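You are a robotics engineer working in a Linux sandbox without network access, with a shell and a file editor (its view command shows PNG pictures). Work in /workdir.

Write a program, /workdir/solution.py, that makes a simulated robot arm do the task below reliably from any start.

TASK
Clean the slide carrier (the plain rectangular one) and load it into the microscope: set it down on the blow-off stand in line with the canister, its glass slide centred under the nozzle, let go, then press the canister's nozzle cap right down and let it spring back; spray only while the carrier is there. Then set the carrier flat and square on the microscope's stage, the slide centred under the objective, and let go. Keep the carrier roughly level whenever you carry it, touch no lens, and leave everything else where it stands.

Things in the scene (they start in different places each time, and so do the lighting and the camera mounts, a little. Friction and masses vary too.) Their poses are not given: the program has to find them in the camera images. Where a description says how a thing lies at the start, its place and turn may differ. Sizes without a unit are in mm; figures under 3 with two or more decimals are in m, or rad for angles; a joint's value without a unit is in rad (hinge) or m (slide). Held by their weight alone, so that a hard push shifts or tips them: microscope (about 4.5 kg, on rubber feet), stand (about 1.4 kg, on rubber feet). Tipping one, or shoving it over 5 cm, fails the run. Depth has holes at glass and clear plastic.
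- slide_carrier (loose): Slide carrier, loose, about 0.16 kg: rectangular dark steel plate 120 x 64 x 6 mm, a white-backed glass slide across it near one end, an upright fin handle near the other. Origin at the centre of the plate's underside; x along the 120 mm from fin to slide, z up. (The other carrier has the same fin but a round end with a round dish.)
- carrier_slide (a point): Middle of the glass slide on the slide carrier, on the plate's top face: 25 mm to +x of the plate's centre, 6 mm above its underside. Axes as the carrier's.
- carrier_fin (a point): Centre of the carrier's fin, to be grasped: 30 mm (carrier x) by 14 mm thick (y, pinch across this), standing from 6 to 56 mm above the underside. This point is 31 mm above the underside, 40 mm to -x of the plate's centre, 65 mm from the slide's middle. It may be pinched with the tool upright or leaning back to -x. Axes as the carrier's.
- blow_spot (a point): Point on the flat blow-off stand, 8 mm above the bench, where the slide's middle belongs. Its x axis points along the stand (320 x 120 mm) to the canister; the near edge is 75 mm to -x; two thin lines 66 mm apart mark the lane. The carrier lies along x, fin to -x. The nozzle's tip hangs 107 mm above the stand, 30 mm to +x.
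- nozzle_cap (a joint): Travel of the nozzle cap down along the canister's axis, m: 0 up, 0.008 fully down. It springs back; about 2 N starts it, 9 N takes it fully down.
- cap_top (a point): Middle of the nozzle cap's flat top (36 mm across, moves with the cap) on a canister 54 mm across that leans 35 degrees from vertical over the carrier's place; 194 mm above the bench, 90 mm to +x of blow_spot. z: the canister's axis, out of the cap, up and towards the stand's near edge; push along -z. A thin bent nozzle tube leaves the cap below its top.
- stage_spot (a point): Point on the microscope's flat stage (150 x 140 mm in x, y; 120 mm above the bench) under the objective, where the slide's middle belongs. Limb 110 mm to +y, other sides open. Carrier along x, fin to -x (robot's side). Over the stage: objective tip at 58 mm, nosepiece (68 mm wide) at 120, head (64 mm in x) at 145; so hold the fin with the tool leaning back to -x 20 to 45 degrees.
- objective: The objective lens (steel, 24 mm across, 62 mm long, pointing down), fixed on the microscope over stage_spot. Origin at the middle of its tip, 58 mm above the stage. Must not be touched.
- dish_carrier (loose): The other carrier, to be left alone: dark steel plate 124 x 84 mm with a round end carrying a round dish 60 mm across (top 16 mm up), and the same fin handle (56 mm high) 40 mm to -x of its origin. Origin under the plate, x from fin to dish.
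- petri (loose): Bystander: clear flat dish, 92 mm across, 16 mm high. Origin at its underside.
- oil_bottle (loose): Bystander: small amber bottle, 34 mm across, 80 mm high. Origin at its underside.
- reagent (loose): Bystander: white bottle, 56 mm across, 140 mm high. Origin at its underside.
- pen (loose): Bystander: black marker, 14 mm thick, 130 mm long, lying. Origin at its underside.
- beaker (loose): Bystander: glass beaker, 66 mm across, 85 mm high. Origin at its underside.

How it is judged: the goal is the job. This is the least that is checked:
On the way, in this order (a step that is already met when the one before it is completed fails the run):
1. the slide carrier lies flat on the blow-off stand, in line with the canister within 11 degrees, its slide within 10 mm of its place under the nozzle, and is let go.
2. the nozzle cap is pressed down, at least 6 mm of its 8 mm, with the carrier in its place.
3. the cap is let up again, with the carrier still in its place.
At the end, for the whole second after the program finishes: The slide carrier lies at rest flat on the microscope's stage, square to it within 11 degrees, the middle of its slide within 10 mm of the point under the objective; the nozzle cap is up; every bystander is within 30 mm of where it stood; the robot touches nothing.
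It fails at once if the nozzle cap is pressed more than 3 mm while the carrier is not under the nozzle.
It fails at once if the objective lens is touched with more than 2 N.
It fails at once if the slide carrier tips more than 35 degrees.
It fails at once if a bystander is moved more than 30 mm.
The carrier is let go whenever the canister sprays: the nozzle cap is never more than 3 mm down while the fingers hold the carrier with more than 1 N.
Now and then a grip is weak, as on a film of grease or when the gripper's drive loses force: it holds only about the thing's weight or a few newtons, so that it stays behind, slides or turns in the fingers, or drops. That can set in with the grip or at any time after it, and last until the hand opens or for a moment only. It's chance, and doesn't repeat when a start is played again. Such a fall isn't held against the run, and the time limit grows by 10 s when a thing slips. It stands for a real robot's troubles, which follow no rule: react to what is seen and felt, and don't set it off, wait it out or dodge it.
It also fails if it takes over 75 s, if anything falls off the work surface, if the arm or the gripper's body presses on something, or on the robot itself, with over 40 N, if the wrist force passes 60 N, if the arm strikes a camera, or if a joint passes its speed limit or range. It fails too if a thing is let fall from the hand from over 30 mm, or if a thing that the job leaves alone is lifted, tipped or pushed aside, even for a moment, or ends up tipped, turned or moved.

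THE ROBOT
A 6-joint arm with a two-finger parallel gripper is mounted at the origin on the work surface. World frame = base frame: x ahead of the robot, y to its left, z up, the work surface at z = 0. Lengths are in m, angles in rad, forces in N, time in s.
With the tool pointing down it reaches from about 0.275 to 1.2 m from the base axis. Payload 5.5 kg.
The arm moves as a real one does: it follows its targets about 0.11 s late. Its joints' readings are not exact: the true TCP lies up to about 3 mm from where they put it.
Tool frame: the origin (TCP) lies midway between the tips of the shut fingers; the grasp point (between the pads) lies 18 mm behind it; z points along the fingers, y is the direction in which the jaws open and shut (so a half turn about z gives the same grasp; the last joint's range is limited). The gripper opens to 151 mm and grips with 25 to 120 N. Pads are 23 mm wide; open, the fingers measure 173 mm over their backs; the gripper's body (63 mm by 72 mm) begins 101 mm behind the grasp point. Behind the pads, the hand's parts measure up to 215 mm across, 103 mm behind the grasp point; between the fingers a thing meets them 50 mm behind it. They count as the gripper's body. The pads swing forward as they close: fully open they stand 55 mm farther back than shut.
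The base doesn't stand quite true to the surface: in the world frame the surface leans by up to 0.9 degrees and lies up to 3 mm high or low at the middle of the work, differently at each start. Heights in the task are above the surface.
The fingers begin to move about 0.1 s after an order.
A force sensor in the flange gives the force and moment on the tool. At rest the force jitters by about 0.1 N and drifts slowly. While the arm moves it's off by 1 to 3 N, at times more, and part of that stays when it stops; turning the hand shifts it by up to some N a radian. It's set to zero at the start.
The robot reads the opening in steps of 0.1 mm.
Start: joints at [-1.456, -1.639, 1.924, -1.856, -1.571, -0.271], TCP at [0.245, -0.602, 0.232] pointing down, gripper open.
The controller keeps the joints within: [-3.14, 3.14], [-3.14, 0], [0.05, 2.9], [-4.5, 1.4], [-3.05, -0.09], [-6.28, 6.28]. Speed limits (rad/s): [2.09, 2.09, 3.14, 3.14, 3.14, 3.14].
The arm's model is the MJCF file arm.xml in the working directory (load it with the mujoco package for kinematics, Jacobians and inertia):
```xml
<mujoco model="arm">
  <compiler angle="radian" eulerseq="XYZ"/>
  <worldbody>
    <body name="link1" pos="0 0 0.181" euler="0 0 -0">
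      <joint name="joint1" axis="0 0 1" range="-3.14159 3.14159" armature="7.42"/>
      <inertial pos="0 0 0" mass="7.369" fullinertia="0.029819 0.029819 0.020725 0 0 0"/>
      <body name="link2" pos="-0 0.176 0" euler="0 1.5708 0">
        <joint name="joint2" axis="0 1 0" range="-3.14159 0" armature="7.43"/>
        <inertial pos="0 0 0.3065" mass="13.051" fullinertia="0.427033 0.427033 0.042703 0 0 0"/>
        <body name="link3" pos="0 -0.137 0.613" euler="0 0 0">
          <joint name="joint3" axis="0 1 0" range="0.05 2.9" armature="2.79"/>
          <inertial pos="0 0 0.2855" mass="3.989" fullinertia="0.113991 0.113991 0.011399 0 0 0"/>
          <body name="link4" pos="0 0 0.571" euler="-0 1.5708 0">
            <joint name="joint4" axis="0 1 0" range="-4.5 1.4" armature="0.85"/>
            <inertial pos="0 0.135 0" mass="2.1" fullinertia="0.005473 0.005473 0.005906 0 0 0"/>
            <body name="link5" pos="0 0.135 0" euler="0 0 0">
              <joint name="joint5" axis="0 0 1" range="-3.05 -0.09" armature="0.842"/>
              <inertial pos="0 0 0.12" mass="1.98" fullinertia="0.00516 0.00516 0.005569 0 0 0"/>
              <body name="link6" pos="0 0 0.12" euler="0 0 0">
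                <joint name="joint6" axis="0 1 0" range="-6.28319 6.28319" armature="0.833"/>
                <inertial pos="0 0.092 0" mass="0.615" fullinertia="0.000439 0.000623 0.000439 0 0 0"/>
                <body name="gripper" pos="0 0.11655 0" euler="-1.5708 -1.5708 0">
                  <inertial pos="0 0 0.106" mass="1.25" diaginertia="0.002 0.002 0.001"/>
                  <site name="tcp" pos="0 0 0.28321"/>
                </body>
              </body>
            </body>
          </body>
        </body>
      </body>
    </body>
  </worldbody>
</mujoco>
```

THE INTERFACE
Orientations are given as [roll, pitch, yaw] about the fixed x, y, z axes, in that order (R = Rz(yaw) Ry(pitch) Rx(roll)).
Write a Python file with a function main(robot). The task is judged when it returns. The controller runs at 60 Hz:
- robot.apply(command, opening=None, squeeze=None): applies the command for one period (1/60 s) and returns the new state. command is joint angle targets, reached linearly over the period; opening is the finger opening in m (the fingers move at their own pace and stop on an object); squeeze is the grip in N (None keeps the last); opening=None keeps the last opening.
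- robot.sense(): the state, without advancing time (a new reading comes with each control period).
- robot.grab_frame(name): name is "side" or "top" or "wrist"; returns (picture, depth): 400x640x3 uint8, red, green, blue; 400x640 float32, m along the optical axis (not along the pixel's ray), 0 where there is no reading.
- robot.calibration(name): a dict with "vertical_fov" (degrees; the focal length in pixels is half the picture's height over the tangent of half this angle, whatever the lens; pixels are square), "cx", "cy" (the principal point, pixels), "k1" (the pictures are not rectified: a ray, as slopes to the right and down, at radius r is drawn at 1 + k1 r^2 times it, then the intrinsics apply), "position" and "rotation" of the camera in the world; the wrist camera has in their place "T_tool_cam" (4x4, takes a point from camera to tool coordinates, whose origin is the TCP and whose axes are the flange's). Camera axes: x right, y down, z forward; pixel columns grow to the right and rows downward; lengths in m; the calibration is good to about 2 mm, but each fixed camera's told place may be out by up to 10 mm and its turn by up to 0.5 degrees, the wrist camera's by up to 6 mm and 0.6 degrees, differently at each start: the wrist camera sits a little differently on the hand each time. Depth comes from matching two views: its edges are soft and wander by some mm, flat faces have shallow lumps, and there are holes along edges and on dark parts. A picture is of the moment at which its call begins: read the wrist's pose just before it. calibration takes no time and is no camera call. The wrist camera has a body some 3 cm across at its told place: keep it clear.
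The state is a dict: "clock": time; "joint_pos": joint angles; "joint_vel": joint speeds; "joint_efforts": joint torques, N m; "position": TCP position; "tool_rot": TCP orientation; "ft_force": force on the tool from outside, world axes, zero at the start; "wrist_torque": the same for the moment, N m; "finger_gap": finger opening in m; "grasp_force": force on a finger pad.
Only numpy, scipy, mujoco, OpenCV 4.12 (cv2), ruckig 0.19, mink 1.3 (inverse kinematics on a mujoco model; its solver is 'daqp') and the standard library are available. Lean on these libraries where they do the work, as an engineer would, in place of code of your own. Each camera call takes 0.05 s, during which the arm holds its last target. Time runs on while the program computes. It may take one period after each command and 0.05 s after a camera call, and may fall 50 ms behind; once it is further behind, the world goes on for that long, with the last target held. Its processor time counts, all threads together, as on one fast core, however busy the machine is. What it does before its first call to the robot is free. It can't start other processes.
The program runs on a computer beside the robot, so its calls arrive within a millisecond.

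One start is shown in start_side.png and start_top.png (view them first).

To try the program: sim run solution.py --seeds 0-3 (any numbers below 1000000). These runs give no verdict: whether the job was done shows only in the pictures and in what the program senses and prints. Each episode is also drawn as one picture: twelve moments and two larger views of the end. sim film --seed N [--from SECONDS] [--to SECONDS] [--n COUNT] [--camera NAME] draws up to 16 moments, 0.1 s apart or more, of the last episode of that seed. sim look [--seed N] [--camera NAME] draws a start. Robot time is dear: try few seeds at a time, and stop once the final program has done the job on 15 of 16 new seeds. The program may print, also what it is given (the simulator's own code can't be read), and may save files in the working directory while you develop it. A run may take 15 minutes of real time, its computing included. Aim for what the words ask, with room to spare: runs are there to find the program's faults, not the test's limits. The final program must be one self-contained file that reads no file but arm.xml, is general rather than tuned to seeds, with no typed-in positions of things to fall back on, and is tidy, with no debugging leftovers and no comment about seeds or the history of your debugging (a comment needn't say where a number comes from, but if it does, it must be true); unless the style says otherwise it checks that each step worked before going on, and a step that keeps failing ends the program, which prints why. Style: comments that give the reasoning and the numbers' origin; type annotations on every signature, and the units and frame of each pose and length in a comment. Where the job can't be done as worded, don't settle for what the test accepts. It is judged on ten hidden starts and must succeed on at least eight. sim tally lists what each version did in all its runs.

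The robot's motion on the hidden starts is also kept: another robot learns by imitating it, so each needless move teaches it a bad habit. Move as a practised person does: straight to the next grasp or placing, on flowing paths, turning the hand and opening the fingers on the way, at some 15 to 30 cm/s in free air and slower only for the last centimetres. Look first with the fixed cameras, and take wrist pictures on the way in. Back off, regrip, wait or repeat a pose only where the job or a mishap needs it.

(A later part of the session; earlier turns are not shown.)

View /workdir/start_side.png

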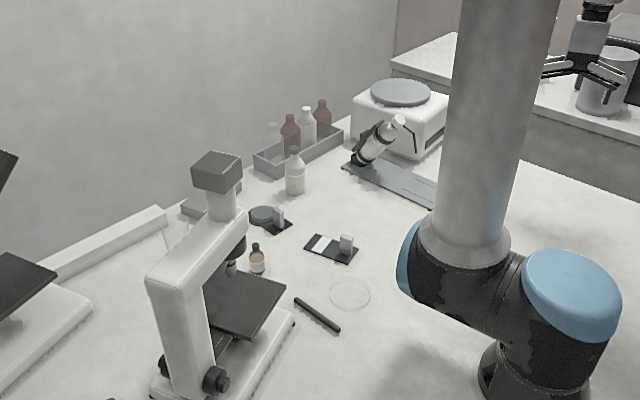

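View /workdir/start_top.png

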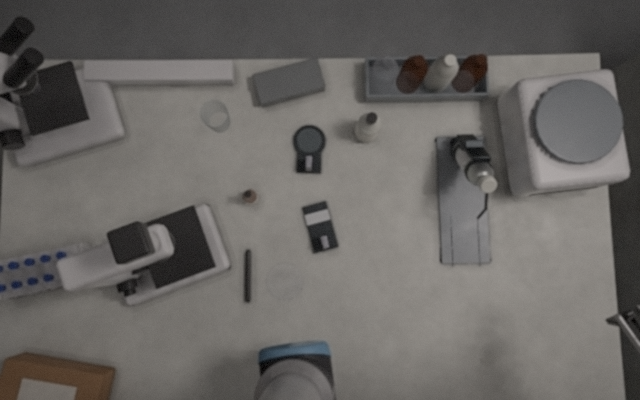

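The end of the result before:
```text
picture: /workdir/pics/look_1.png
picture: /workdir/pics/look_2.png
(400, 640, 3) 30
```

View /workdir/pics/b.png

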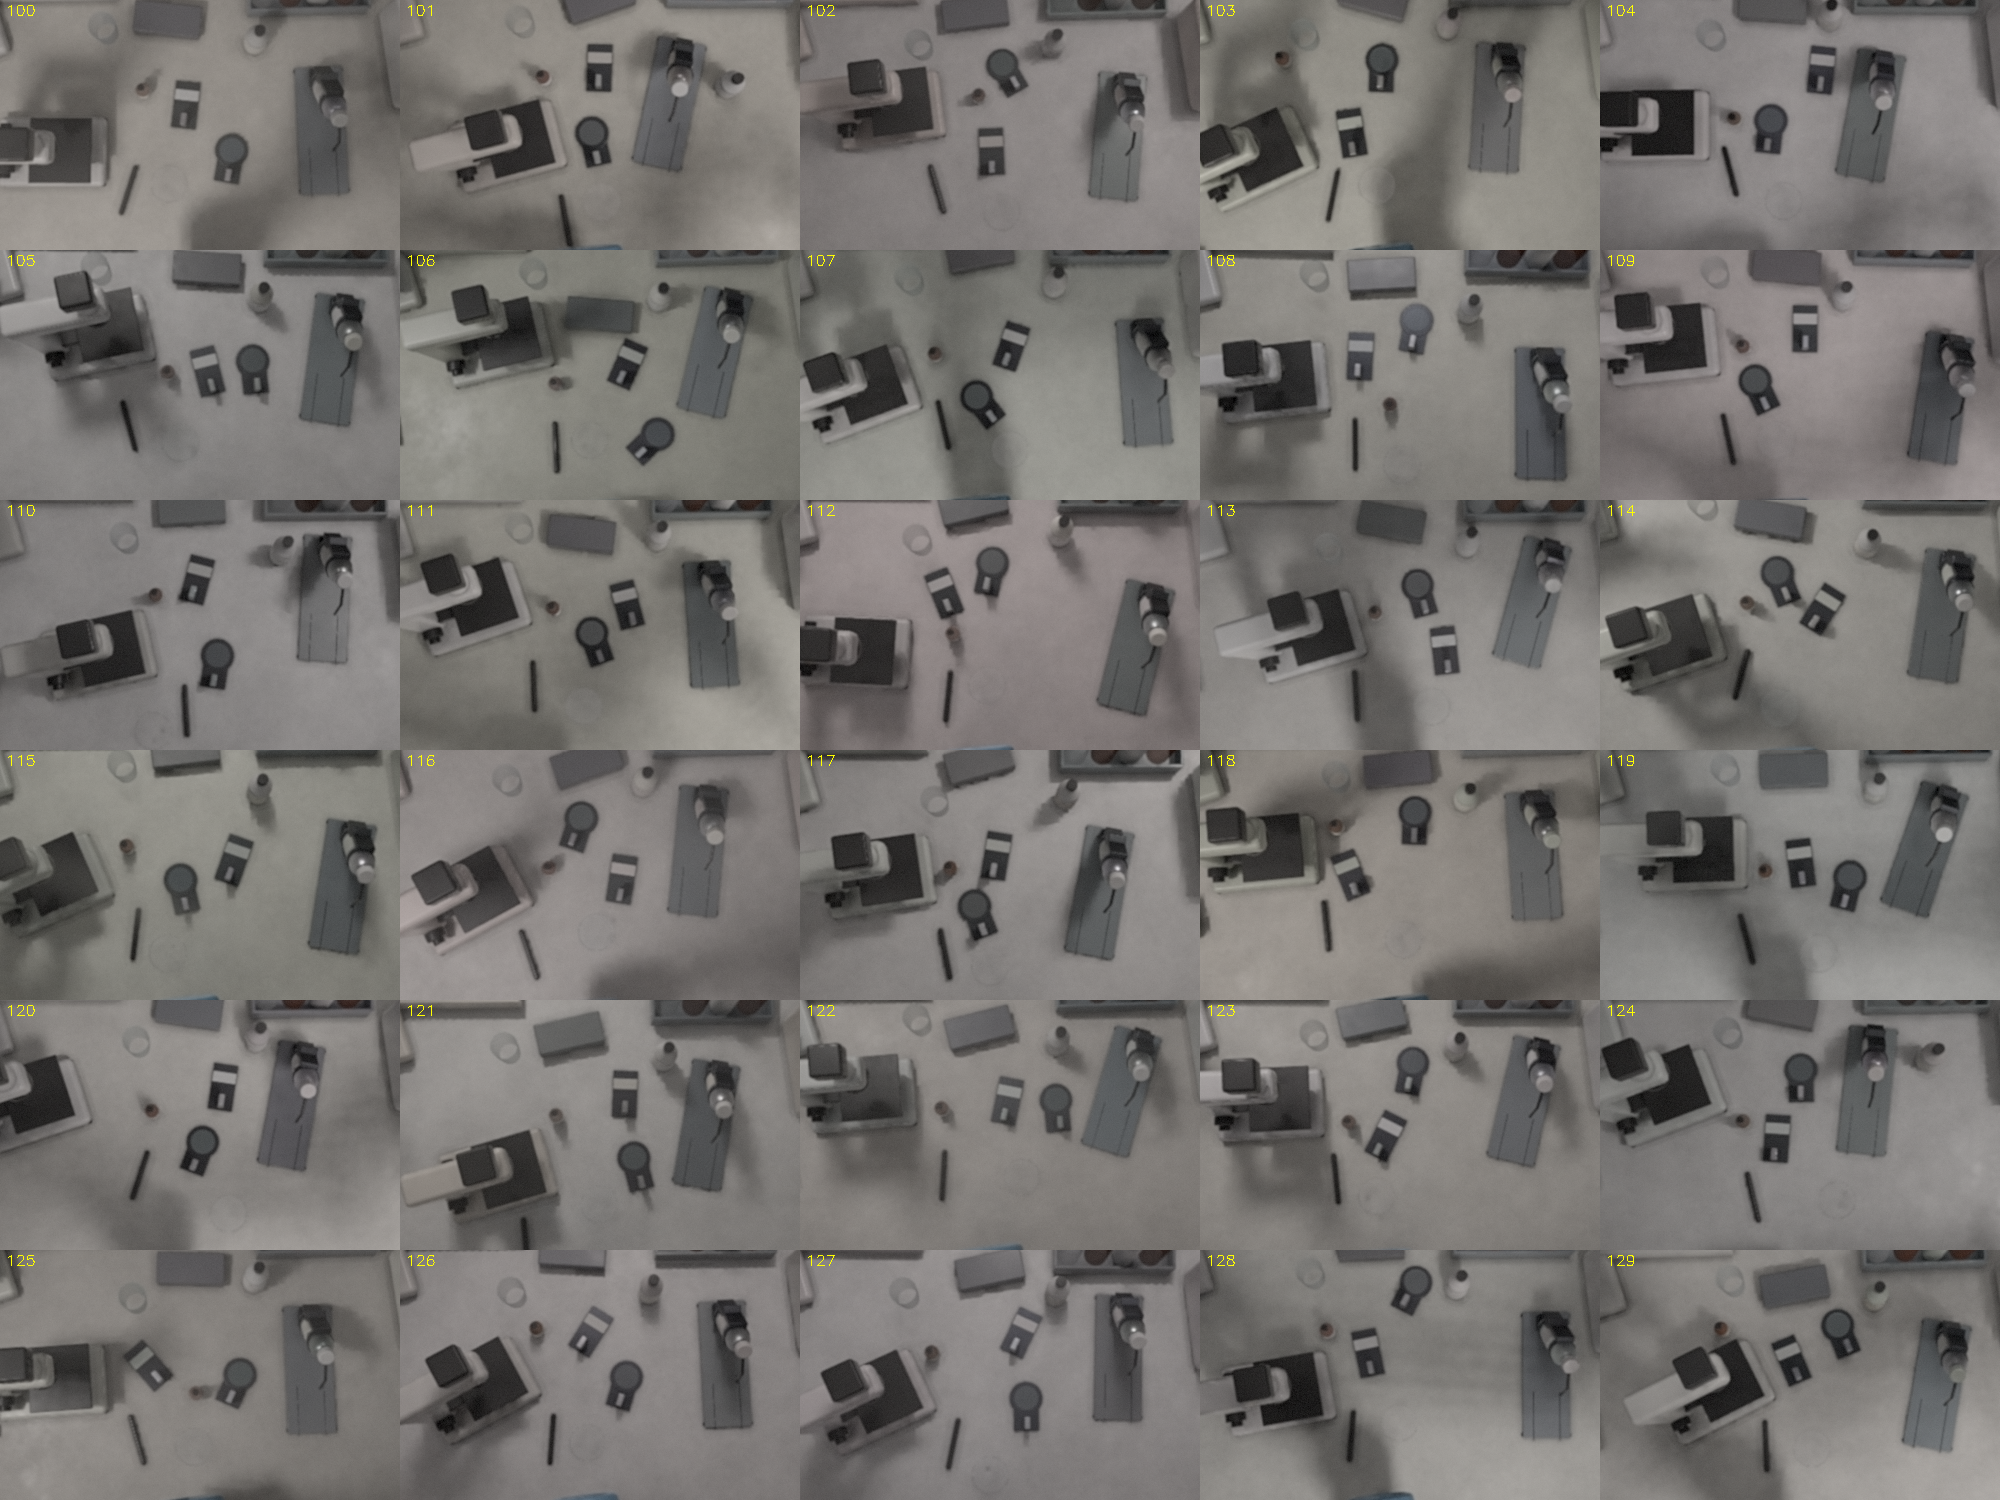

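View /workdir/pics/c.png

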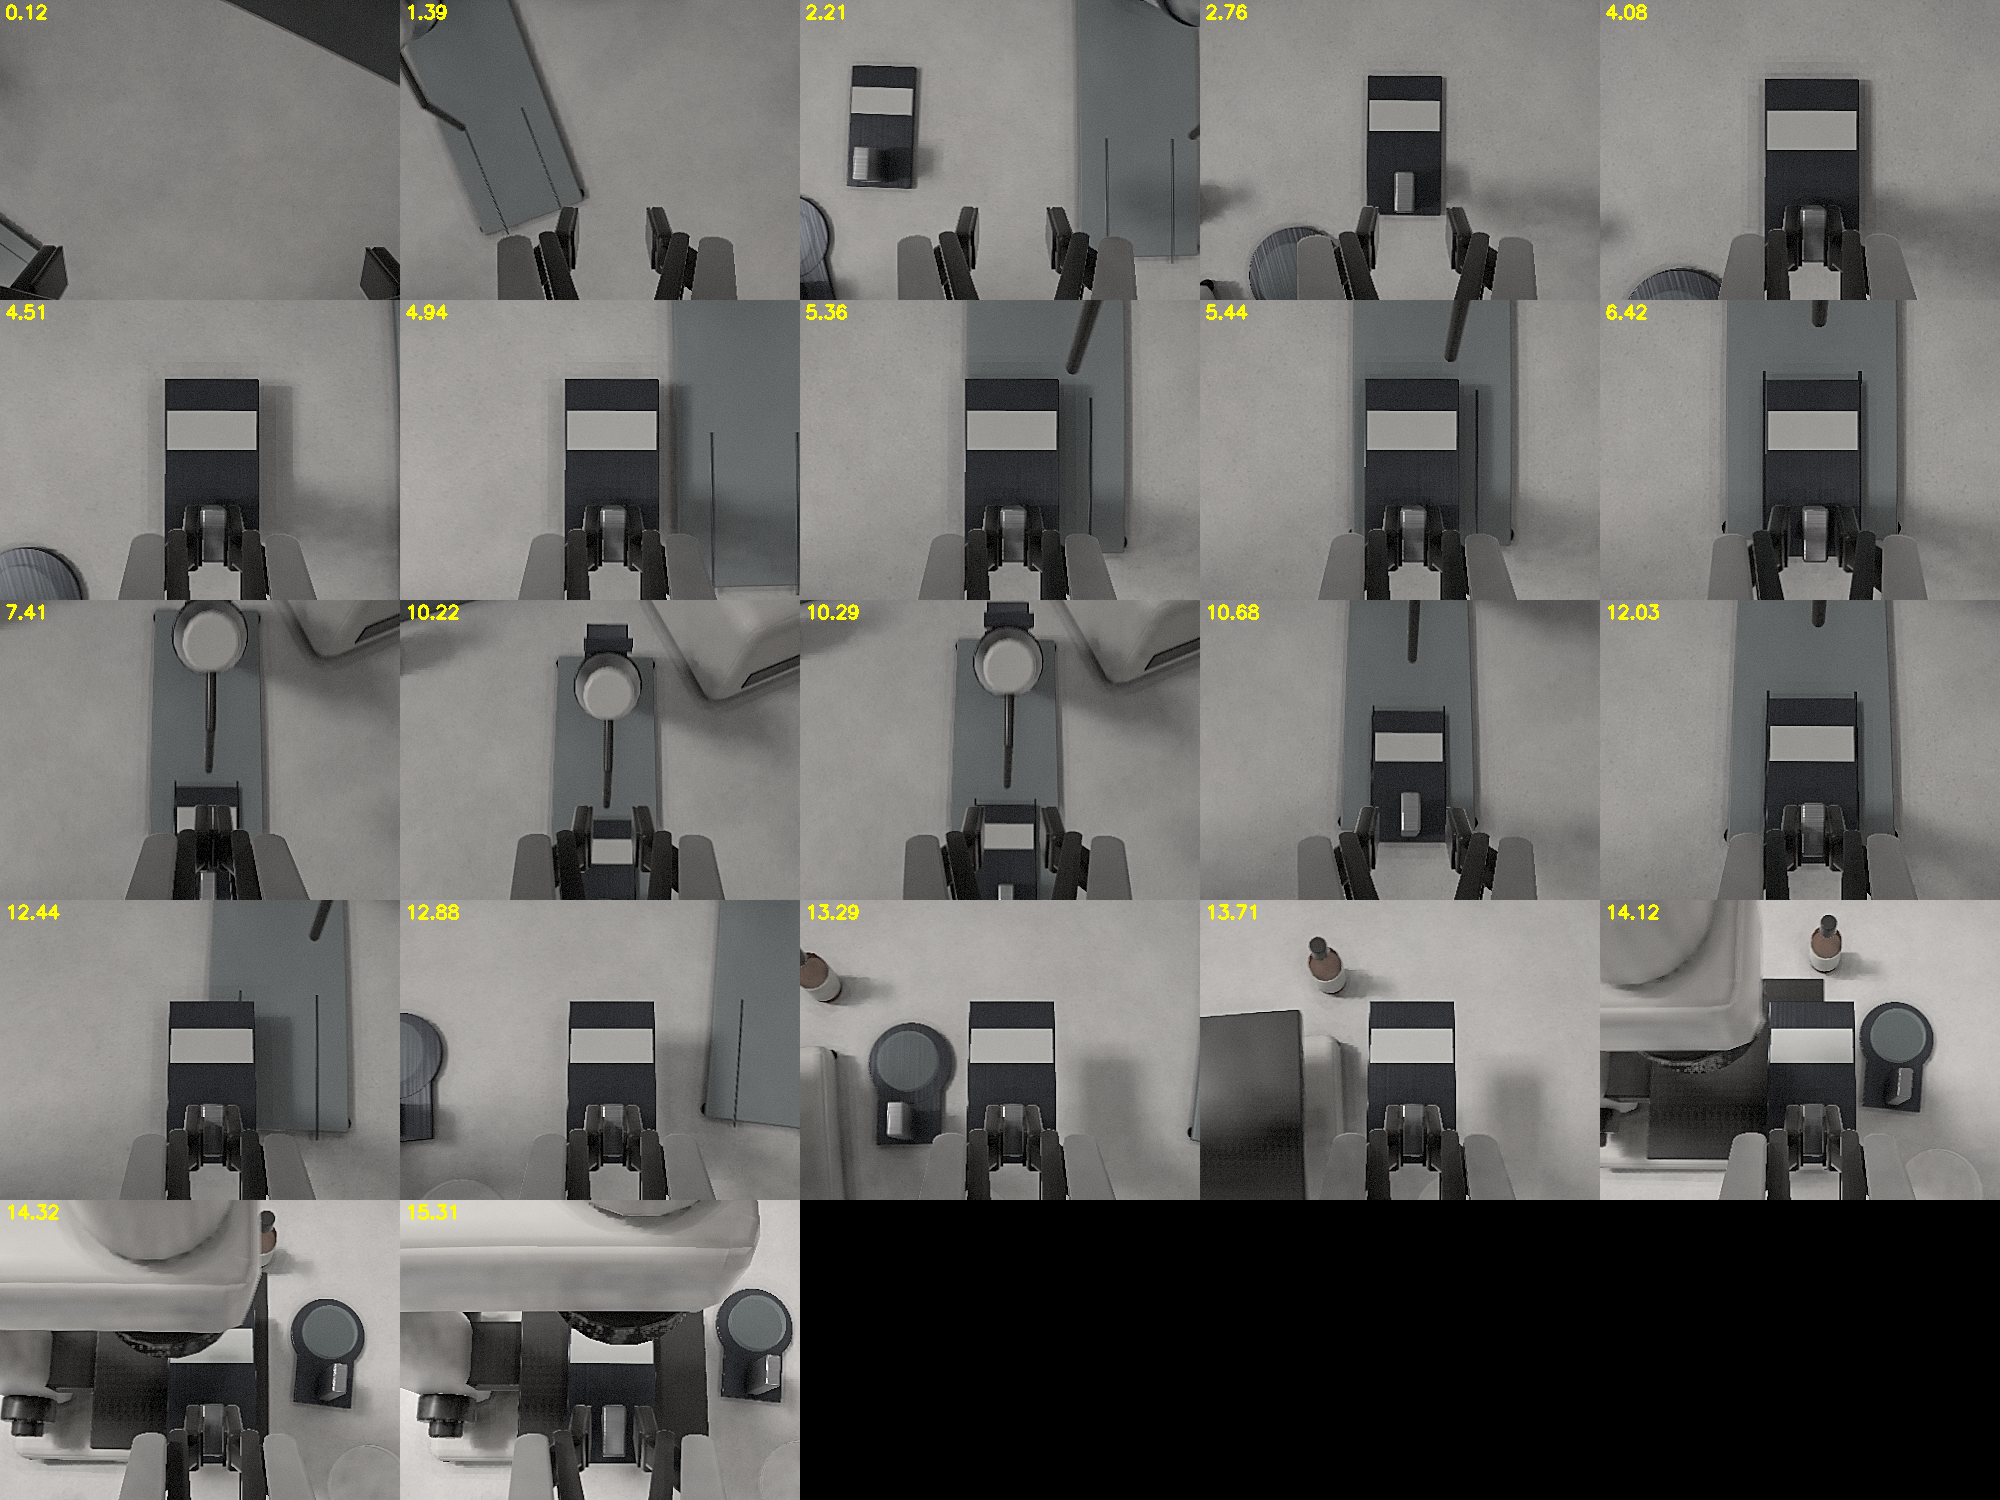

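```bash
cd /workdir; python - <<'E'
s=open('dev/a_perc.py').read()
def rep(a,b):
    global s
    assert s.count(a)==1,a
    s=s.replace(a,b)
rep('from dataclasses import dataclass\n','from dataclasses import dataclass, replace\nfrom functools import partial\n')
rep('''

# ---------------------------------------------------------------------------------------- frames''','''

class Slip(Exception):
    """The grip has gone weak, or the carrier has moved in it."""


# ---------------------------------------------------------------------------------------- frames''')
rep('''PLATE_HALF_WIDTH = 0.032
''','''PLATE_HALF_WIDTH = 0.032
STAND_X = (-0.075, 0.245)             # stand frame
STAND_HALF_WIDTH = 0.060
''')
rep('''    shadowed: bool      # its own shadow looks like it, so depth shows its edges better
''','''    by_depth: bool = False   # look for its edges in the depth, not in the picture
''')
rep(', spacing: float, shadowed: bool = False) -> Shape:',', spacing: float) -> Shape:')
rep('face, shadowed)','face)')
rep('''    # Pads are 23 mm wide, 151 mm apart and 55 mm farther back than when shut.
    x, y, z = 0.0115, side * 0.0754, 0.0575 - GRASP_BEHIND_TCP''','''    # Pads are 23 mm wide, 151 mm apart and 55 mm farther back than when shut. Their drawn outline
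    # fits best 2 mm farther back still, as measured against where the fingertips meet the cap.
    x, y, z = 0.0115, side * 0.0754, 0.057 - GRASP_BEHIND_TCP''')
a=s.index("# The slide's size"); b=s.index('OPEN_PADS =')
s=s[:a]+'''# The slide's size (26 x 60 mm) and the thicknesses of stand and stage are fitted to wrist pictures.
SLIDE_EDGES = rectangle((-0.013, 0.013), 0.030, PLATE_TOP + 0.001, 0.0, outward=-1)
PLATE_FACE = grid((-0.040, -0.033, -0.026, -0.019, 0.019, 0.024, 0.029),
                  np.linspace(-0.024, 0.024, 7), PLATE_TOP)
SLIDE = make_shape(SLIDE_EDGES, PLATE_FACE, 0.0025)
CARRIER = make_shape(SLIDE_EDGES + rectangle(PLATE_X, PLATE_HALF_WIDTH, PLATE_TOP, PLATE_TOP),
                     PLATE_FACE, 0.006)
# The faces of stand and stage are sampled beside the lane, where no carrier covers them.
STAND = make_shape(rectangle(STAND_X, STAND_HALF_WIDTH, 0.0, 0.004),
                   grid(np.linspace(-0.06, 0.10, 12), (-0.051, -0.043, 0.043, 0.051), 0.0), 0.005)
STAGE = make_shape(rectangle((-0.075, 0.075), 0.070, 0.0, 0.007),
                   grid(np.linspace(-0.06, 0.06, 10), (-0.058, -0.044, 0.044, 0.058), 0.0), 0.005)
# What the wrist camera looks for, in order. The white slide shows on any background, unlike the
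# dark plate; the grey stand looks like its own shadow, so depth comes first there.
CARRIER_CUES = (SLIDE, replace(CARRIER, by_depth=True))
STAND_CUES = (replace(STAND, by_depth=True), STAND)
STAGE_CUES = (STAGE, replace(STAGE, by_depth=True))
'''+s[b:]
a=s.index("# Doubt about a thing lying level"); b=s.index('def wrist_mount')
s=s[:a]+'''# Doubts about a frame: own x, y, z (m), then turns about them (rad).
ROUGH = np.array([0.012, 0.012, 0.008, 0.01, 0.01, 0.04])     # top camera: 10 mm, 0.5 deg at 1.3 m
FINE = np.array([0.002, 0.002, 0.002, 0.005, 0.005, 0.01])    # wrist camera: the arm's own error
HANDLED = np.array([0.004, 0.003, 0.004, 0.01, 0.02, 0.02])   # just gripped or just let go
LOOSE = np.array([0.005, 0.005, 0.015, 0.10, 0.15, 0.06])     # after a slip: it may well be tilted


@dataclass
class Thing:
    """The running estimate of a thing's frame."""
    pose: Array                 # in the world
    sigma: Array                # own x, y, z (m), then turns about them (rad)
    cues: tuple[Shape, ...]

    @property
    def pinned(self) -> bool:
        """Whether the wrist camera has fixed it in all three directions."""
        return bool(self.sigma[:3].max() < 0.003)

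    def update(self, view: View) -> bool:
        """Refine the estimate from a wrist picture; False if the thing isn't made out in it."""
        for shape in self.cues:
            drawn = view.relief(self.pose) if shape.by_depth else view
            if self.refine(drawn, shape):
                # Short edges can be missed until the long ones have set heading and height right.
                return self.pinned or self.refine(drawn, shape) or True
        return False

    def refine(self, view: View, shape: Shape) -> bool:
        """Search within three times the doubt, then fit; a good fit replaces the estimate."""
        guesses = turned(self.pose, self.sigma[5] * np.array([0, -1.2, 1.2]))
        start = view.search(shape, guesses, 3 * self.sigma[:2].max())
        fit = view.fit(shape, view.settle(shape, start), self.pose, self.sigma)
        if fit.good:
            self.pose, self.sigma = fit.pose, np.maximum(fit.sigma, FINE)
        return fit.good


@dataclass
class Place(Thing):
    """A surface that the carrier is to be set down on."""
    name: str
    height: float               # above the bench, m
    gate: tuple[float, float]   # own frame, m: at this y to either side, be no farther in than this x
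    room_ahead: float           # how much farther along x than usual the hand may go, m


def find_slide(view: View, guesses: list[list[Array]], reach: float) -> Thing | None:
    """Search widely for the carrier: within `reach` m of each group of world frames. Its slide is
    the only thing that is both a white strip and a hole of that shape in the depth."""
    drawn = view.relief(guesses[0][0], keep=1.0)
    fits = []
    for group in guesses:
        start = view.settle(SLIDE, drawn.search(SLIDE, group, reach))
        fit = view.fit(SLIDE, start, start, LOOSE)
        fit = view.fit(SLIDE, fit.pose, start, LOOSE)
        glass = ~view.lift(view.project(to_parent(fit.pose, grid([-0.008], np.arange(-5, 6) * 0.005,
                                                                 PLATE_TOP))))[1]
        if fit.agreement > 0.75 and fit.coverage > 0.35 and glass.mean() > 0.5:
            fits.append(fit)
    if not fits:
        return None
    return Thing(max(fits, key=lambda fit: fit.coverage).pose, HANDLED, CARRIER_CUES)


'''+s[b:]
rep('''            if self.refine(drawn, shape):
                # Short edges can be missed until the long ones have set heading and height right.
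                return self.pinned or self.refine(drawn, shape) or True
''','''            if self.refine(drawn, shape):
                # Short edges can be missed until the long ones have set heading and height right.
                if not self.pinned:
                    self.refine(drawn, shape)
                return True
''')
rep('starts: list[Array]) -> Thing:','starts: list[Array]) -> Array:')
rep('return Thing(max(fits, key=lambda fit: fit.coverage).pose, ROUGH)','return max(fits, key=lambda fit: fit.coverage).pose')
rep('fit.coverage > 0.42]   # seen: over 0.6 if right, else to 0.33','fit.coverage > 0.42]   # about 0.6 to 0.9 if right')
rep('''def find_stage(self) -> Thing:
        """The stage lies under the camera box, and the head runs from there to the limb."""''','''def find_stage(self) -> Array:
        """The stage's world frame: it lies under the camera box, whence the head runs to the limb."""''')
rep('''def find_stand(self) -> Thing:
        """The canister is a leaning thing some 0.2 m tall, whose top points down the lane."""''','''def find_stand(self) -> Array:
        """The stand's world frame: its canister is some 0.2 m tall and leans down the lane."""''')
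rep('''def find_carrier(self) -> Thing:
        """The glass slide leaves a hole in the depth; the carrier's outline tells which it is."""''','''def find_carrier(self) -> Array:
        """The carrier's world frame: its slide is one of the holes in the depth."""''')
open('dev/a_perc.py','w').write(s)

s=open('dev/b_job.py').read()
s=s[:s.index('# ---------------------------------------------------------------------------------------- routes')]
rep('''        raised = self.heights > 0.010
''','''        # 6 mm is clear of the depth's lumps, yet catches the thin pen, which reads too low.
        raised = cv2.medianBlur(self.heights.astype(np.float32), 3) > 0.006
''')
rep('''        return rows[~within(to_local(stand, rows), (-0.085, 0.255), 0.068)
                    & ~within(to_local(carrier, rows), (-0.09, 0.04), 0.04)
                    & (np.hypot(rows[:, 0], rows[:, 1]) > 0.27)]   # nearer than that is the robot
''','''        rows[within(to_local(stand, rows), STAND_X, STAND_HALF_WIDTH, 0.008), 2] = STAND_HEIGHT
        plate = to_parent(stand, grid(np.linspace(*STAND_X, 33), np.linspace(-0.06, 0.06, 13), 0.0))
        rows = np.vstack([rows, plate * [1, 1, 0] + [0, 0, STAND_HEIGHT]])
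        # The robot shows too: its base, and its hand, which is above anything on the route.
        robot = (np.hypot(rows[:, 0], rows[:, 1]) < 0.27) | (rows[:, 2] > 0.16)
        return rows[~robot & ~within(to_local(carrier, rows), PLATE_X, PLATE_HALF_WIDTH, 0.008)]
''')
a=s.index('def within'); b=s.index('# ---------------------------------------------------------------------------------------- motion')
s=s[:a]+'''def within(points: Array, x: tuple[float, float], half_width: float, margin: float = 0.0) -> Array:
    """Which points lie over a rectangle centred on their frame's x axis, grown by a margin (m)."""
    return ((points[:, 0] > x[0] - margin) & (points[:, 0] < x[1] + margin)
            & (np.abs(points[:, 1]) < half_width + margin))


'''+s[b:]
rep('''

MODEL = mujoco.MjModel.from_xml_path(str(Path(__file__).with_name("arm.xml")))
''','')
rep('PERIOD = 1 / 60\n','MODEL = mujoco.MjModel.from_xml_path("arm.xml")\nPERIOD = 1 / 60       # s\n')
rep('''SMOOTHING = 30 ''','''FORCE_LIMIT = 38.0    # N: well over pressing the cap plus the sensor's drift, under the 60 N allowed
SMOOTHING = 30 ''')
rep('''    def solve(''','''    def brake(self) -> None:
        """Drop the route and slow to a halt within a few centimetres, still on it."""
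        self.route.clear()
        self.trail.append(self.trail[-12])   # the targets are near the trail's middle
        self.model.update(self.trail[-1])
        tcp = self.model.get_transform_frame_to_world("tcp", "site").as_matrix()
        self.lead = hand_pose(tcp @ HAND_IN_TCP)

    def solve(''')
rep('''        self.forces.append(self.state["ft_force"])
''','''        self.forces.append(self.state["ft_force"])
        if np.linalg.norm(self.force(2)) > FORCE_LIMIT:
            self.robot.apply(self.state["joint_pos"])
            raise Failure("the hand has run into something")
''')
open('dev/b_job.py','w').write(s)
E
sed -i '/^from pathlib import Path/d' dev/a_perc.py
cat > dev/c_job.py <<'E'
# ---------------------------------------------------------------------------------------- routes

WRIST_BEHIND_GRASP = 0.382   # m along the hand, from arm.xml: 0.11655 + 0.28321 - 0.018
# Distances of the wrist from the base axis, m. At 0.174 (the offsets in arm.xml) the arm is
# singular, and below about 0.2 it folds onto its own shoulder.
WRIST_RADIUS, LEAST_WRIST_RADIUS = 0.265, 0.205
CLEARANCE = 0.022            # m under and beside the carrier; leaves 29 mm below the objective


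def wrist_radius(pose: Array) -> float:
    """Distance (m) of the wrist from the base axis at a hand pose."""
    return float(np.hypot(*to_parent(hand_frame(pose), (0, 0, WRIST_BEHIND_GRASP))[:2]))


def bowed_out(track: Array, lean: float, least: float) -> Array:
    """Rows of the carrier's world x, y (m) and yaw (rad), moved away from the base as far as needed
    to keep the wrist of a hand leaning by `lean` (rad) at least `least` m from its axis."""
    heading = np.c_[np.cos(track[:, 2]), np.sin(track[:, 2])]
    wrist = track[:, :2] - (WRIST_BEHIND_GRASP * np.sin(lean) - FIN_X) * heading
    radius = np.linalg.norm(wrist, axis=1, keepdims=True)
    return np.c_[track[:, :2] + wrist * np.maximum(least / radius - 1, 0), track[:, 2]]


def ground_track(start: Array, target: Place) -> Array:
    """Rows of the carrier's world x, y (m) and yaw (rad), some 15 mm apart, from the world frame
    `start` to the target: straight, unless that would pass beyond the target's gate."""
    corners = [start[:2, 3], target.pose[:2, 3]]
    (x, y, _), (gate_x, gate_y) = to_local(target.pose, start[:3, 3]), target.gate
    if abs(y) > gate_y and x / abs(y) > gate_x / gate_y:
        corners.insert(1, to_parent(target.pose, (gate_x, np.sign(y) * gate_y, 0))[:2])
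    run = np.r_[0, np.cumsum(np.linalg.norm(np.diff(corners, axis=0), axis=1))]
    steps = np.linspace(0, run[-1], 2 + int(run[-1] / 0.015))
    # The turn is done 40 mm before the end, so that the carrier comes in square.
    yaws = np.interp(steps, [0, max(run[-1] - 0.04, run[-1] / 2)],
                     [yaw_of(start), yaw_of(target.pose)])
    return np.column_stack([np.interp(steps, run, axis) for axis in np.transpose(corners)] + [yaws])


def tallest(obstacles: Array, row: Array, margin: float) -> float:
    """Height above the bench (m) of the tallest obstacle within `margin` m of a carrier whose
    world x, y (m) and yaw (rad) are `row`."""
    local = to_local(frame((row[0], row[1], 0), row[2]), obstacles)
    heights = obstacles[within(local, PLATE_X, PLATE_HALF_WIDTH, margin), 2]
    return float(np.sort(heights)[-3]) if len(heights) > 2 else 0.0   # two strays don't count


def arch(heights: Array) -> Array:
    """The lowest profile without a dip that stays above evenly spaced heights (m)."""
    profile, here = heights.copy(), 0
    while here < len(heights) - 1:
        steps = 1 + np.argmax((heights[here + 1:] - heights[here]) / np.arange(1, len(heights) - here))
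        profile[here:here + steps + 1] = np.linspace(heights[here], heights[here + steps], steps + 1)
        here += steps
    return profile


# ------------------------------------------------------------------------------------------- job

GRIP_HEIGHT = 0.036    # m up the fin: the leaning fingertips' low corner stays 8 mm off the plate
GRIP_FORCE = 50.0      # N
OPENING = 0.042        # m: 14 mm to spare on each side of the fin
OVER_FIN = 0.075       # m above the grip, where the fingertips clear the fin's top by over 30 mm
BENCH_LEAN = np.radians(20)   # lets the wrist camera see ahead, and keeps it well off the canister
# The wrist camera's body stays 38 mm (30 degrees) to 14 mm (24) in front of the microscope's box.
STAGE_LEANS = np.radians(np.arange(30, 23.9, -0.5))
PLACE_TOLERANCE = (0.005, np.radians(5))   # m and rad: under half of what the task allows
TRIES = 4


class Job:
    """The task, step by step."""

    def __init__(self, robot: Any) -> None:
        top, wrist = robot.calibration("top"), robot.calibration("wrist")
        top_lens, self.lens = Lens(top), Lens(wrist)
        survey = Survey(View(robot.grab_frame("top"), top_lens,
                             rpy_frame(top["position"], top["rotation"])))
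        self.carrier = Thing(survey.find_carrier(), ROUGH, CARRIER_CUES)
        # The gates keep hand and plate 30 mm or more from the canister, and the wrist camera in
        # front of the microscope's head, which also leaves it little room ahead.
        self.stand = Place(survey.find_stand(), ROUGH, STAND_CUES, "blow-off stand", STAND_HEIGHT,
                           gate=(0.035, 0.085), room_ahead=0.03)
        self.stage = Place(survey.find_stage(), ROUGH, STAGE_CUES, "microscope's stage", STAGE_HEIGHT,
                           gate=(-0.005, 0.075), room_ahead=0.004)
        self.obstacles = survey.obstacles(self.carrier.pose, self.stand.pose, self.stage.pose)
        self.bench = survey.bench                                   # world frame
        self.mount = wrist_mount(View(robot.grab_frame("wrist"), self.lens,
                                      TCP_IN_HAND @ wrist["T_tool_cam"]))   # camera in the hand
        self.arm = Arm(robot)
        # The carrier's frame in the hand's: as last seen, and as it was when the fingers closed.
        self.held = self.gripped = np.eye(4)

    # ---- seeing and reckoning

    def look(self) -> View:
        """A wrist view, taken without stopping."""
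        shot, hand = self.arm.snap()
        return View(shot, self.lens, hand @ self.mount)

    def in_view(self, points: Array) -> bool:
        """Whether world points (m) fall well inside the wrist camera's picture now."""
        return bool(in_picture(self.lens.project(to_local(self.arm.hand @ self.mount, points)), 20).all())

    def over_bench(self, row: Array, height: float) -> Array:
        """Level world frame at world x, y (m) and yaw (rad), `height` m above the bench."""
        below = to_local(self.bench, (row[0], row[1], 0.0))[2]
        return frame((row[0], row[1], height - below), row[2])

    def skyline(self, start: Array, end: Array) -> float:
        """World z (m) of the tallest obstacle on the way between two hand poses."""
        rows = np.linspace(start, end, 2 + int(np.linalg.norm((end - start)[:2]) / 0.04))[:, [0, 1, 3]]
        rows[:, :2] -= FIN_X * np.c_[np.cos(rows[:, 2]), np.sin(rows[:, 2])]
        return max(self.over_bench(row, tallest(self.obstacles, row, CLEARANCE))[2, 3] for row in rows)

    def at_fin(self, lean: float, above: float = 0.0) -> Array:
        """Hand pose that grips the fin with a lean (rad), or stands `above` m higher."""
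        pose = hand_pose(self.carrier.pose @ frame((FIN_X, 0, GRIP_HEIGHT), 0.0, lean))
        return pose + [0, 0, above, 0, 0]

    def holding_at(self, carrier: Array, above: float = 0.0) -> Array:
        """Hand pose that puts the held carrier at a world frame, or `above` m higher."""
        pose = hand_pose(carrier @ np.linalg.inv(self.held))
        pose[:3] += carrier[:3, 3] + [0, 0, above] - to_parent(hand_frame(pose), self.held[:3, 3])
        return pose

    def stage_lean(self) -> float:
        """The lean (rad) for gripping a carrier bound for the stage: the most that the arm, folded
        up near its base, has room for. High up on the stage it always has room."""
        on_stage = to_local(self.bench, self.carrier.pose[:3, 3])[2] > STAGE_HEIGHT / 2
        return float(next((lean for lean in STAGE_LEANS
                           if on_stage or wrist_radius(self.at_fin(lean)) > WRIST_RADIUS), STAGE_LEANS[-1]))

    def lies_on(self, target: Place) -> bool:
        """Whether the carrier was last seen flat, square and centred on the target."""
        error = np.linalg.inv(target.pose) @ self.carrier.pose
        return bool(np.linalg.norm(error[:3, 3]) < PLACE_TOLERANCE[0]
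                    and Rotation.from_matrix(error[:3, :3]).magnitude() < PLACE_TOLERANCE[1])

    # ---- fetching the carrier

    def set_out(self) -> None:
        """Head for the carrier past the stand's near end, measuring both on the way."""
        arm, stand = self.arm, self.stand
        arm.opening = OPENING
        over = self.at_fin(BENCH_LEAN, OVER_FIN)
        start, end = to_local(stand.pose, [arm.lead[:3], over[:3]])
        # Until 75 mm past the lane, stay 50 mm short of the blow spot and so 80 mm from the nozzle.
        share = min((0.075 - start[1]) / (end[1] - start[1]), 0.9)
        passing = np.minimum(start + share * (end - start), [-0.05, np.inf, np.inf])
        via = np.r_[to_parent(stand.pose, passing), (arm.lead + share * (over - arm.lead))[3:]]
        # The fingertips hang 21 mm below the grasp point; 45 mm leaves them 24 mm.
        extra = max(self.skyline(via, over) + 0.045 - over[2], 0.0)
        via[2] = max(via[2], over[2] + extra, self.skyline(arm.lead, via) + 0.045)
        arm.add(via, FAST)
        arm.add(lambda: self.at_fin(BENCH_LEAN, OVER_FIN + extra), FAST)

        # The stand's near edge shows now; with the carrier over it, the hand hides most of it.
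        arm.run(lambda: to_local(stand.pose, arm.hand[:3, 3])[1] > -0.10)
        stand.update(self.look())

        surveyed = self.carrier.pose
        nose = to_parent(surveyed, grid((-0.013, PLATE_X[1]), (-0.032, 0.032), PLATE_TOP))
        arm.run(lambda: arm.resting or (arm.distance(over) < 0.12 + extra and self.in_view(nose)))
        if not self.carrier.update(self.look()):
            arm.run(lambda: arm.resting)
            self.find_carrier()
        # The top camera's error is much the same all over the bench.
        shift = frame(self.carrier.pose[:3, 3] - surveyed[:3, 3])
        self.obstacles[:, :2] += shift[:2, 3]
        self.bench, self.stage.pose = shift @ self.bench, shift @ self.stage.pose

    def find_carrier(self) -> None:
        """Search the bench and the stage below the hand for a carrier that isn't where expected."""
        arm = self.arm
        row = np.r_[self.carrier.pose[:2, 3], yaw_of(self.carrier.pose)]
        # Up to 75 degrees either way; the slide alone would not tell a half turn.
        guesses = [turned(self.over_bench(row, height), angles) for height in (0.004, STAGE_HEIGHT)
                   for angles in np.split(np.arange(-10, 11) * 0.13, 3)]
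        for _ in range(TRIES):
            view = self.look()
            if self.carrier.update(view):
                return
            if found := find_slide(view, guesses, 0.11):
                self.carrier = found
                return
            arm.add(arm.lead + [0, 0, 0.04, 0, 0], FAST)   # higher up the hand hides less
            arm.run(lambda: arm.resting)
        raise Failure("the wrist camera does not show the carrier")

    def go_back(self, lean: float) -> None:
        """Route the open hand to the fin again, from wherever a mishap has left it."""
        arm, grip = self.arm, self.at_fin(lean)
        _, aside, _ = to_local(self.carrier.pose, arm.hand[:3, 3]) 
        if arm.distance(grip) < 0.06 and abs(aside) < 0.007 and abs(grip[3] - arm.lead[3]) < 0.15:
            return   # the fin is still in line with the open jaws
        height = max(arm.lead[2], grip[2] + OVER_FIN, self.skyline(arm.lead, grip) + 0.045)
        for pose in (arm.lead, grip):
            arm.add(np.r_[pose[:2], height, pose[3:]], FAST)

    def grip(self, lean: float) -> None:
        """Come down on the fin and close on it, leaning by `lean` (rad)."""
        arm = self.arm
        if wrist_radius(self.at_fin(lean)) < LEAST_WRIST_RADIUS:
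            raise Failure("the carrier lies too near the robot's base")
        if arm.route:
            # Straight down: backing off along the leaning hand would take the wrist nearer the base.
            arm.add(lambda: self.at_fin(lean, 0.03), 0.18)
            arm.add(lambda: self.at_fin(lean, 0.0 if self.carrier.pinned else 0.03), NEAR)
            arm.run(lambda: arm.distance(self.at_fin(lean)) < 0.085)
            self.carrier.update(self.look())
        pose = self.at_fin(lean)
        arm.add(pose, NEAR)
        # The fingers start 0.1 s after the order, by when the last 3 mm are made up.
        arm.run(lambda: arm.distance(pose) < 0.003 and abs(lean_of(arm.hand) - pose[4]) < 0.01)
        arm.opening, arm.squeeze = 0.0, GRIP_FORCE
        arm.run(lambda: arm.state["grasp_force"] > 0.8 * GRIP_FORCE, 0.8)
        self.held = self.gripped = np.linalg.inv(arm.hand) @ self.carrier.pose
        if not self.has_fin():
            raise Slip

    # ---- carrying

    def has_fin(self) -> bool:
        """Whether the fingers' gap is the fin's; the pads give by up to 4 mm."""
        return bool(-0.007 < self.arm.state["finger_gap"] - FIN_THICKNESS < 0.004)

    def move_holding(self, until: Callable[[], Any]) -> None:
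        """Follow the route until a condition holds or it ends, feeling the grip all the while."""
        def firm() -> bool:
            return self.has_fin() and self.arm.state["grasp_force"] > 0.5 * GRIP_FORCE
        self.arm.run(lambda: until() or self.arm.resting or not firm())
        if not firm():
            raise Slip

    def see_held(self, view: View) -> None:
        """Measure the carrier's frame in the hand; if it is hidden, the last measure stands."""
        hand = view.camera @ np.linalg.inv(self.mount)
        seen = Thing(hand @ self.held, HANDLED, (SLIDE,))
        if not seen.update(view):
            # Between flat pads it can only slide, or swing nose down about them.
            swung = [[hand @ frame((0, 0, 0), 0.0, -angle) @ self.gripped]
                     for angle in np.radians([0, 12, 24, 36, 48])]
            seen = find_slide(view, swung, 0.02)
        if seen:
            self.held = np.linalg.inv(hand) @ seen.pose

    def check_held(self, view: View) -> None:
        """A greasy grip keeps its force, so only the camera shows the carrier moving in it."""
        self.see_held(view)
        now, then = np.linalg.inv(self.held), np.linalg.inv(self.gripped)   # hand in carrier frame
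        # A firm grip is measured to about 1.5 mm and 1 degree.
        if (np.linalg.norm((now - then)[[0, 2], 3]) > 0.005
                or abs(lean_of(now) - lean_of(then)) > np.radians(5)):
            raise Slip

    def carry(self, target: Place) -> None:
        """Lift the carrier and take it, level and no higher than need be, to just over the target."""
        arm, start = self.arm, self.carrier.pose
        least = min(WRIST_RADIUS, wrist_radius(arm.lead), wrist_radius(self.holding_at(target.pose)))
        track = bowed_out(ground_track(start, target), arm.lead[4], least)
        last = len(track) - 1
        # At the ends the carrier moves straight up or down, so what stands beside it is no threat.
        ground = np.array([tallest(self.obstacles, row, min(CLEARANCE, 0.004 + 0.006 * min(k, last - k)))
                           for k, row in enumerate(track)])
        ground[0], ground[-1] = max(ground[0], to_local(self.bench, start[:3, 3])[2]), target.height
        heights = arch(np.maximum(ground, STAND_HEIGHT) + CLEARANCE)
        planned = self.over_bench(track[-1], target.height)[:3, 3]

        def waypoint(k: int) -> Array:
            """Hand pose at row k; what is learnt of the target bends the route more and more."""
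            pose = self.over_bench(track[k], heights[k])
            pose[:3, 3] += k / last * (target.pose[:3, 3] - planned)
            return self.holding_at(pose)

        for k in range(last + 1):
            arm.add(partial(waypoint, k), NEAR if k == 0 else 0.15 if k > last - 3 else CARRY)
        arm.add(lambda: self.holding_at(target.pose, 0.004 if target.pinned else CLEARANCE), 0.06)

        lifted = arm.hand[2, 3] + 0.010
        self.move_holding(lambda: arm.hand[2, 3] > lifted)
        self.check_held(self.look())
        for to_go in (0.32, 0.15, 0.04):   # m: mid-way, with the whole target in view, and over it
            if arm.distance(self.holding_at(target.pose)) > to_go:
                self.move_holding(lambda: arm.distance(self.holding_at(target.pose)) < to_go)
                view = self.look()
                if to_go < 0.2:
                    target.update(view)
                self.check_held(view)
        for _ in range(TRIES):
            if target.pinned:
                return
            self.move_holding(lambda: False)
            target.update(self.look())
        raise Failure(f"the wrist camera does not show the {target.name}")

    def touch_down(self, rest: Array, speed: float, early_force: float) -> None:
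        """Lower the hand to the pose `rest` until the surface bears the carrier. Above the last
        4 mm, where moving adds errors of 1 to 3 N, it takes `early_force` (N) to stop it."""
        arm = self.arm
        arm.add(rest + [0, 0, 0.004, 0, 0], speed)
        # A weak grip passes no force on; then the move ends with the fingertips short of the plate.
        arm.add(rest - [0, 0, 0.005, 0, 0], TOUCH)
        free = arm.force(5)[2]
        arm.run(lambda: arm.resting or arm.force(2)[2] - free
                > (4.0 if arm.hand[2, 3] < rest[2] + 0.004 else early_force))
        arm.stop()

    def set_down(self, target: Place) -> None:
        """Set the carrier, which is on its way down, on the target."""
        rest = self.holding_at(target.pose)
        self.arm.add(rest + [0, 0, 0.004, 0, 0], 0.06)
        self.arm.add(rest + [0, 0, 0.0, 0, 0], TOUCH)
        self.move_holding(lambda: self.arm.hand[2, 3] < rest[2] + 0.012)
        self.touch_down(rest, 0.06, 8.0)

    def nearest_rest(self, target: Place) -> tuple[Array, float]:
        """The nearest world frame to put a slipping carrier down at, and the room (m) ahead of the
        hand there: where it came from, where it is going, or a clear patch of bench."""
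        here = self.arm.hand @ self.held
        rows = grid(*[np.arange(-3, 4) * 0.03] * 2, 0.0) + np.r_[here[:2, 3], yaw_of(here)]
        # 40 mm all round is room for the open hand too.
        options = [(self.over_bench(row, 0.0), 0.03)
                   for row in bowed_out(rows, self.arm.lead[4], WRIST_RADIUS + 0.015)
                   if tallest(self.obstacles, row, 0.04) == 0.0]
        options.append((self.carrier.pose, 0.004))
        if target.pinned:
            options.append((target.pose, target.room_ahead))
        return min(options, key=lambda option: np.linalg.norm(option[0][:3, 3] - here[:3, 3]))

    def put_down(self, target: Place) -> None:
        """After a slip: get the carrier onto a surface soon, if it is still between the fingers."""
        arm = self.arm
        arm.brake()
        if not self.has_fin():
            return
        self.see_held(self.look())
        spot, room = self.nearest_rest(target)
        lean = arm.lead[4]

        def pose(hanging: bool, above: float = 0.0) -> Array:
            """Hand pose with the carrier flat on the spot, or hanging as it does, its nose `above`
            m over the spot. From the one to the other it pivots on its nose, and need not scrape."""
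            x, _, z = np.linalg.inv(self.held)[:3, 3]   # grasp point, carrier frame
            if hanging:
                ends = to_parent(frame((0, 0, 0), 0.0, lean) @ self.held, grid(PLATE_X, [0], 0.0))
                x, z = x + np.clip(PLATE_X[1] - x - ends[1, 0], 0, room), above - ends[:, 2].min()
            return np.r_[to_parent(spot, (x, 0, max(z, GRIP_HEIGHT - 0.002))), yaw_of(spot), lean]

        if np.linalg.norm((pose(True) - arm.lead)[:2]) > 0.03:
            above = max(self.skyline(arm.lead, pose(True)) - spot[2, 3], 0.0) + 0.012
            arm.add(np.r_[arm.lead[:2], max(arm.lead[2], pose(True, above)[2]), arm.lead[3:]], 0.15)
            arm.add(partial(pose, True, above), CARRY)
        elif arm.lead[2] > pose(True, 0.02)[2]:
            arm.add(partial(pose, True, 0.02), CARRY)
        arm.add(partial(pose, True, 0.004), 0.06)
        # It may go on slipping, so keep measuring it.
        while not arm.run(lambda: not self.has_fin() or arm.resting
                          or (not arm.route and arm.distance(arm.lead) < 0.005), 0.2):
            self.see_held(self.look())
        if self.has_fin():
            self.touch_down(pose(False), 0.04, 12.0)
        else:
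            arm.brake()

    def let_go(self) -> None:
        """Open the fingers and see where the carrier has come to rest."""
        arm = self.arm
        self.carrier = Thing(arm.hand @ self.held, HANDLED, CARRIER_CUES)
        arm.opening = OPENING
        arm.run(lambda: arm.state["finger_gap"] > FIN_THICKNESS + 0.010 and arm.resting, 1.0)
        self.find_carrier()

    def deliver(self, target: Place, lean: Callable[[], float]) -> None:
        """Move the carrier onto the target, let go and start to withdraw. `lean` gives the lean
        (rad) to grip with; the route already leads to a point over the fin."""
        for _ in range(TRIES):
            try:
                self.grip(lean())
                self.carry(target)
                self.set_down(target)
            except Slip:
                print(f"The carrier slipped on its way to the {target.name}; taking a fresh grip.")
                self.put_down(target)
            self.let_go()
            if target.pinned and self.lies_on(target):
                self.arm.add(self.arm.lead + [0, 0, 0.055, 0, 0], 0.18)   # fingertips over the fin
                return
            self.go_back(lean())
        raise Failure(f"the carrier is not in its place on the {target.name} after {TRIES} tries")

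    # ---- spraying

    def see_cap(self, cap: Array) -> Array | None:
        """Middle of the cap's top (m) in `cap`, the world frame where it is expected."""
        view = self.look()
        across = np.arange(-28, 29) * 0.001   # m: the cap's 18 mm radius and 10 mm to spare
        points, valid = view.lift(view.project(to_parent(cap, grid(across, across, 0.0))))
        points = to_local(cap, points[valid])
        core = points[(np.hypot(points[:, 0], points[:, 1]) < 0.012) & (np.abs(points[:, 2]) < 0.014)]
        if len(core) < 200:   # of some 450
            return None
        height = np.median(core[:, 2])
        return np.r_[points[np.abs(points[:, 2] - height) < 0.002, :2].mean(0), height]

    def check_cap_up(self, cap: Array, via: Array, within_height: float) -> Array:
        """The cap's world frame, once seen no more than `within_height` m below the frame `cap`.
        If it isn't at first sight, the hand goes to the pose `via` for a better look."""
        for _ in range(TRIES):
            seen = self.see_cap(cap)
            if seen is not None and seen[2] > -within_height:
                return cap @ frame(seen)
            self.arm.brake()
            self.arm.add(via, NEAR)
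            self.arm.run(lambda: self.arm.resting)
        raise Failure("the nozzle cap is not seen standing up")

    def spray(self) -> None:
        """Press the cap right down with the shut fingertips, along its axis, and let it up again."""
        arm = self.arm
        cap = self.stand.pose @ frame(CAP_TOP, 0.0, CAP_LEAN)   # world frame

        def off_cap(distance: float) -> Array:
            """Hand pose with the fingertips `distance` m off the raised cap."""
            return hand_pose(cap @ frame((0, 0, GRASP_BEHIND_TCP + distance)))

        # Stand frame. The nozzle tube's bend, measured at x 0.04 and z 0.165, passes 30 mm below.
        via = hand_pose(self.stand.pose @ frame((0.005, 0, 0.22), 0.0, CAP_LEAN))
        arm.add(via, FAST)
        arm.add(lambda: off_cap(0.03), 0.2)
        arm.run(lambda: to_local(self.carrier.pose, arm.hand[:3, 3])[2] > 0.085)   # clear of the fin
        arm.opening = 0.0
        arm.run(lambda: arm.distance(off_cap(0)) < 0.11)
        cap = self.check_cap_up(cap, via, 0.007)
        arm.add(off_cap(0.03), 0.2)

        for _ in range(TRIES):
            arm.add(off_cap(0.003), NEAR)
            arm.add(off_cap(-CAP_TRAVEL - 0.007), TOUCH)
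            arm.run(lambda: arm.distance(off_cap(0)) < 0.007)
            free = arm.force(5)
            # The spring takes 9 N at most, so 12 N means that the cap is against its stop.
            arm.run(lambda: (arm.force(2) - free) @ cap[:3, 2] > 12 or arm.resting)
            depth = GRASP_BEHIND_TCP - to_local(cap, arm.hand[:3, 3])[2]
            stopped = not arm.resting
            arm.stop()
            arm.add(off_cap(0.03), NEAR)
            if stopped and depth > CAP_TRAVEL - 0.004:   # 4 mm for the errors of camera and arm
                break
        else:
            raise Failure("the nozzle cap does not go right down")

        over_fin = self.at_fin(self.stage_lean(), OVER_FIN)
        arm.add(via, 0.2)
        arm.add(over_fin, FAST)
        arm.run(lambda: arm.distance(off_cap(0)) > 0.04)
        arm.opening = OPENING
        arm.run(lambda: arm.distance(off_cap(0)) > 0.08)
        self.check_cap_up(cap, via, 0.003)
        arm.add(over_fin, FAST)

    def run(self) -> None:
        """The whole job."""
        self.set_out()
        self.deliver(self.stand, lambda: BENCH_LEAN)
        self.spray()
        self.deliver(self.stage, self.stage_lean)
        self.arm.run(lambda: self.arm.resting)


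def main(robot: Any) -> None:
    """Do the job, or say why it stopped."""
    try:
        Job(robot).run()
    except Failure as failure:
        print(f"Stopped: {failure}.")
    else:
        print("The carrier is cleaned and lies under the objective.")
E
cat dev/a_perc.py dev/b_job.py dev/c_job.py > solution.py; python -c "import solution"
```

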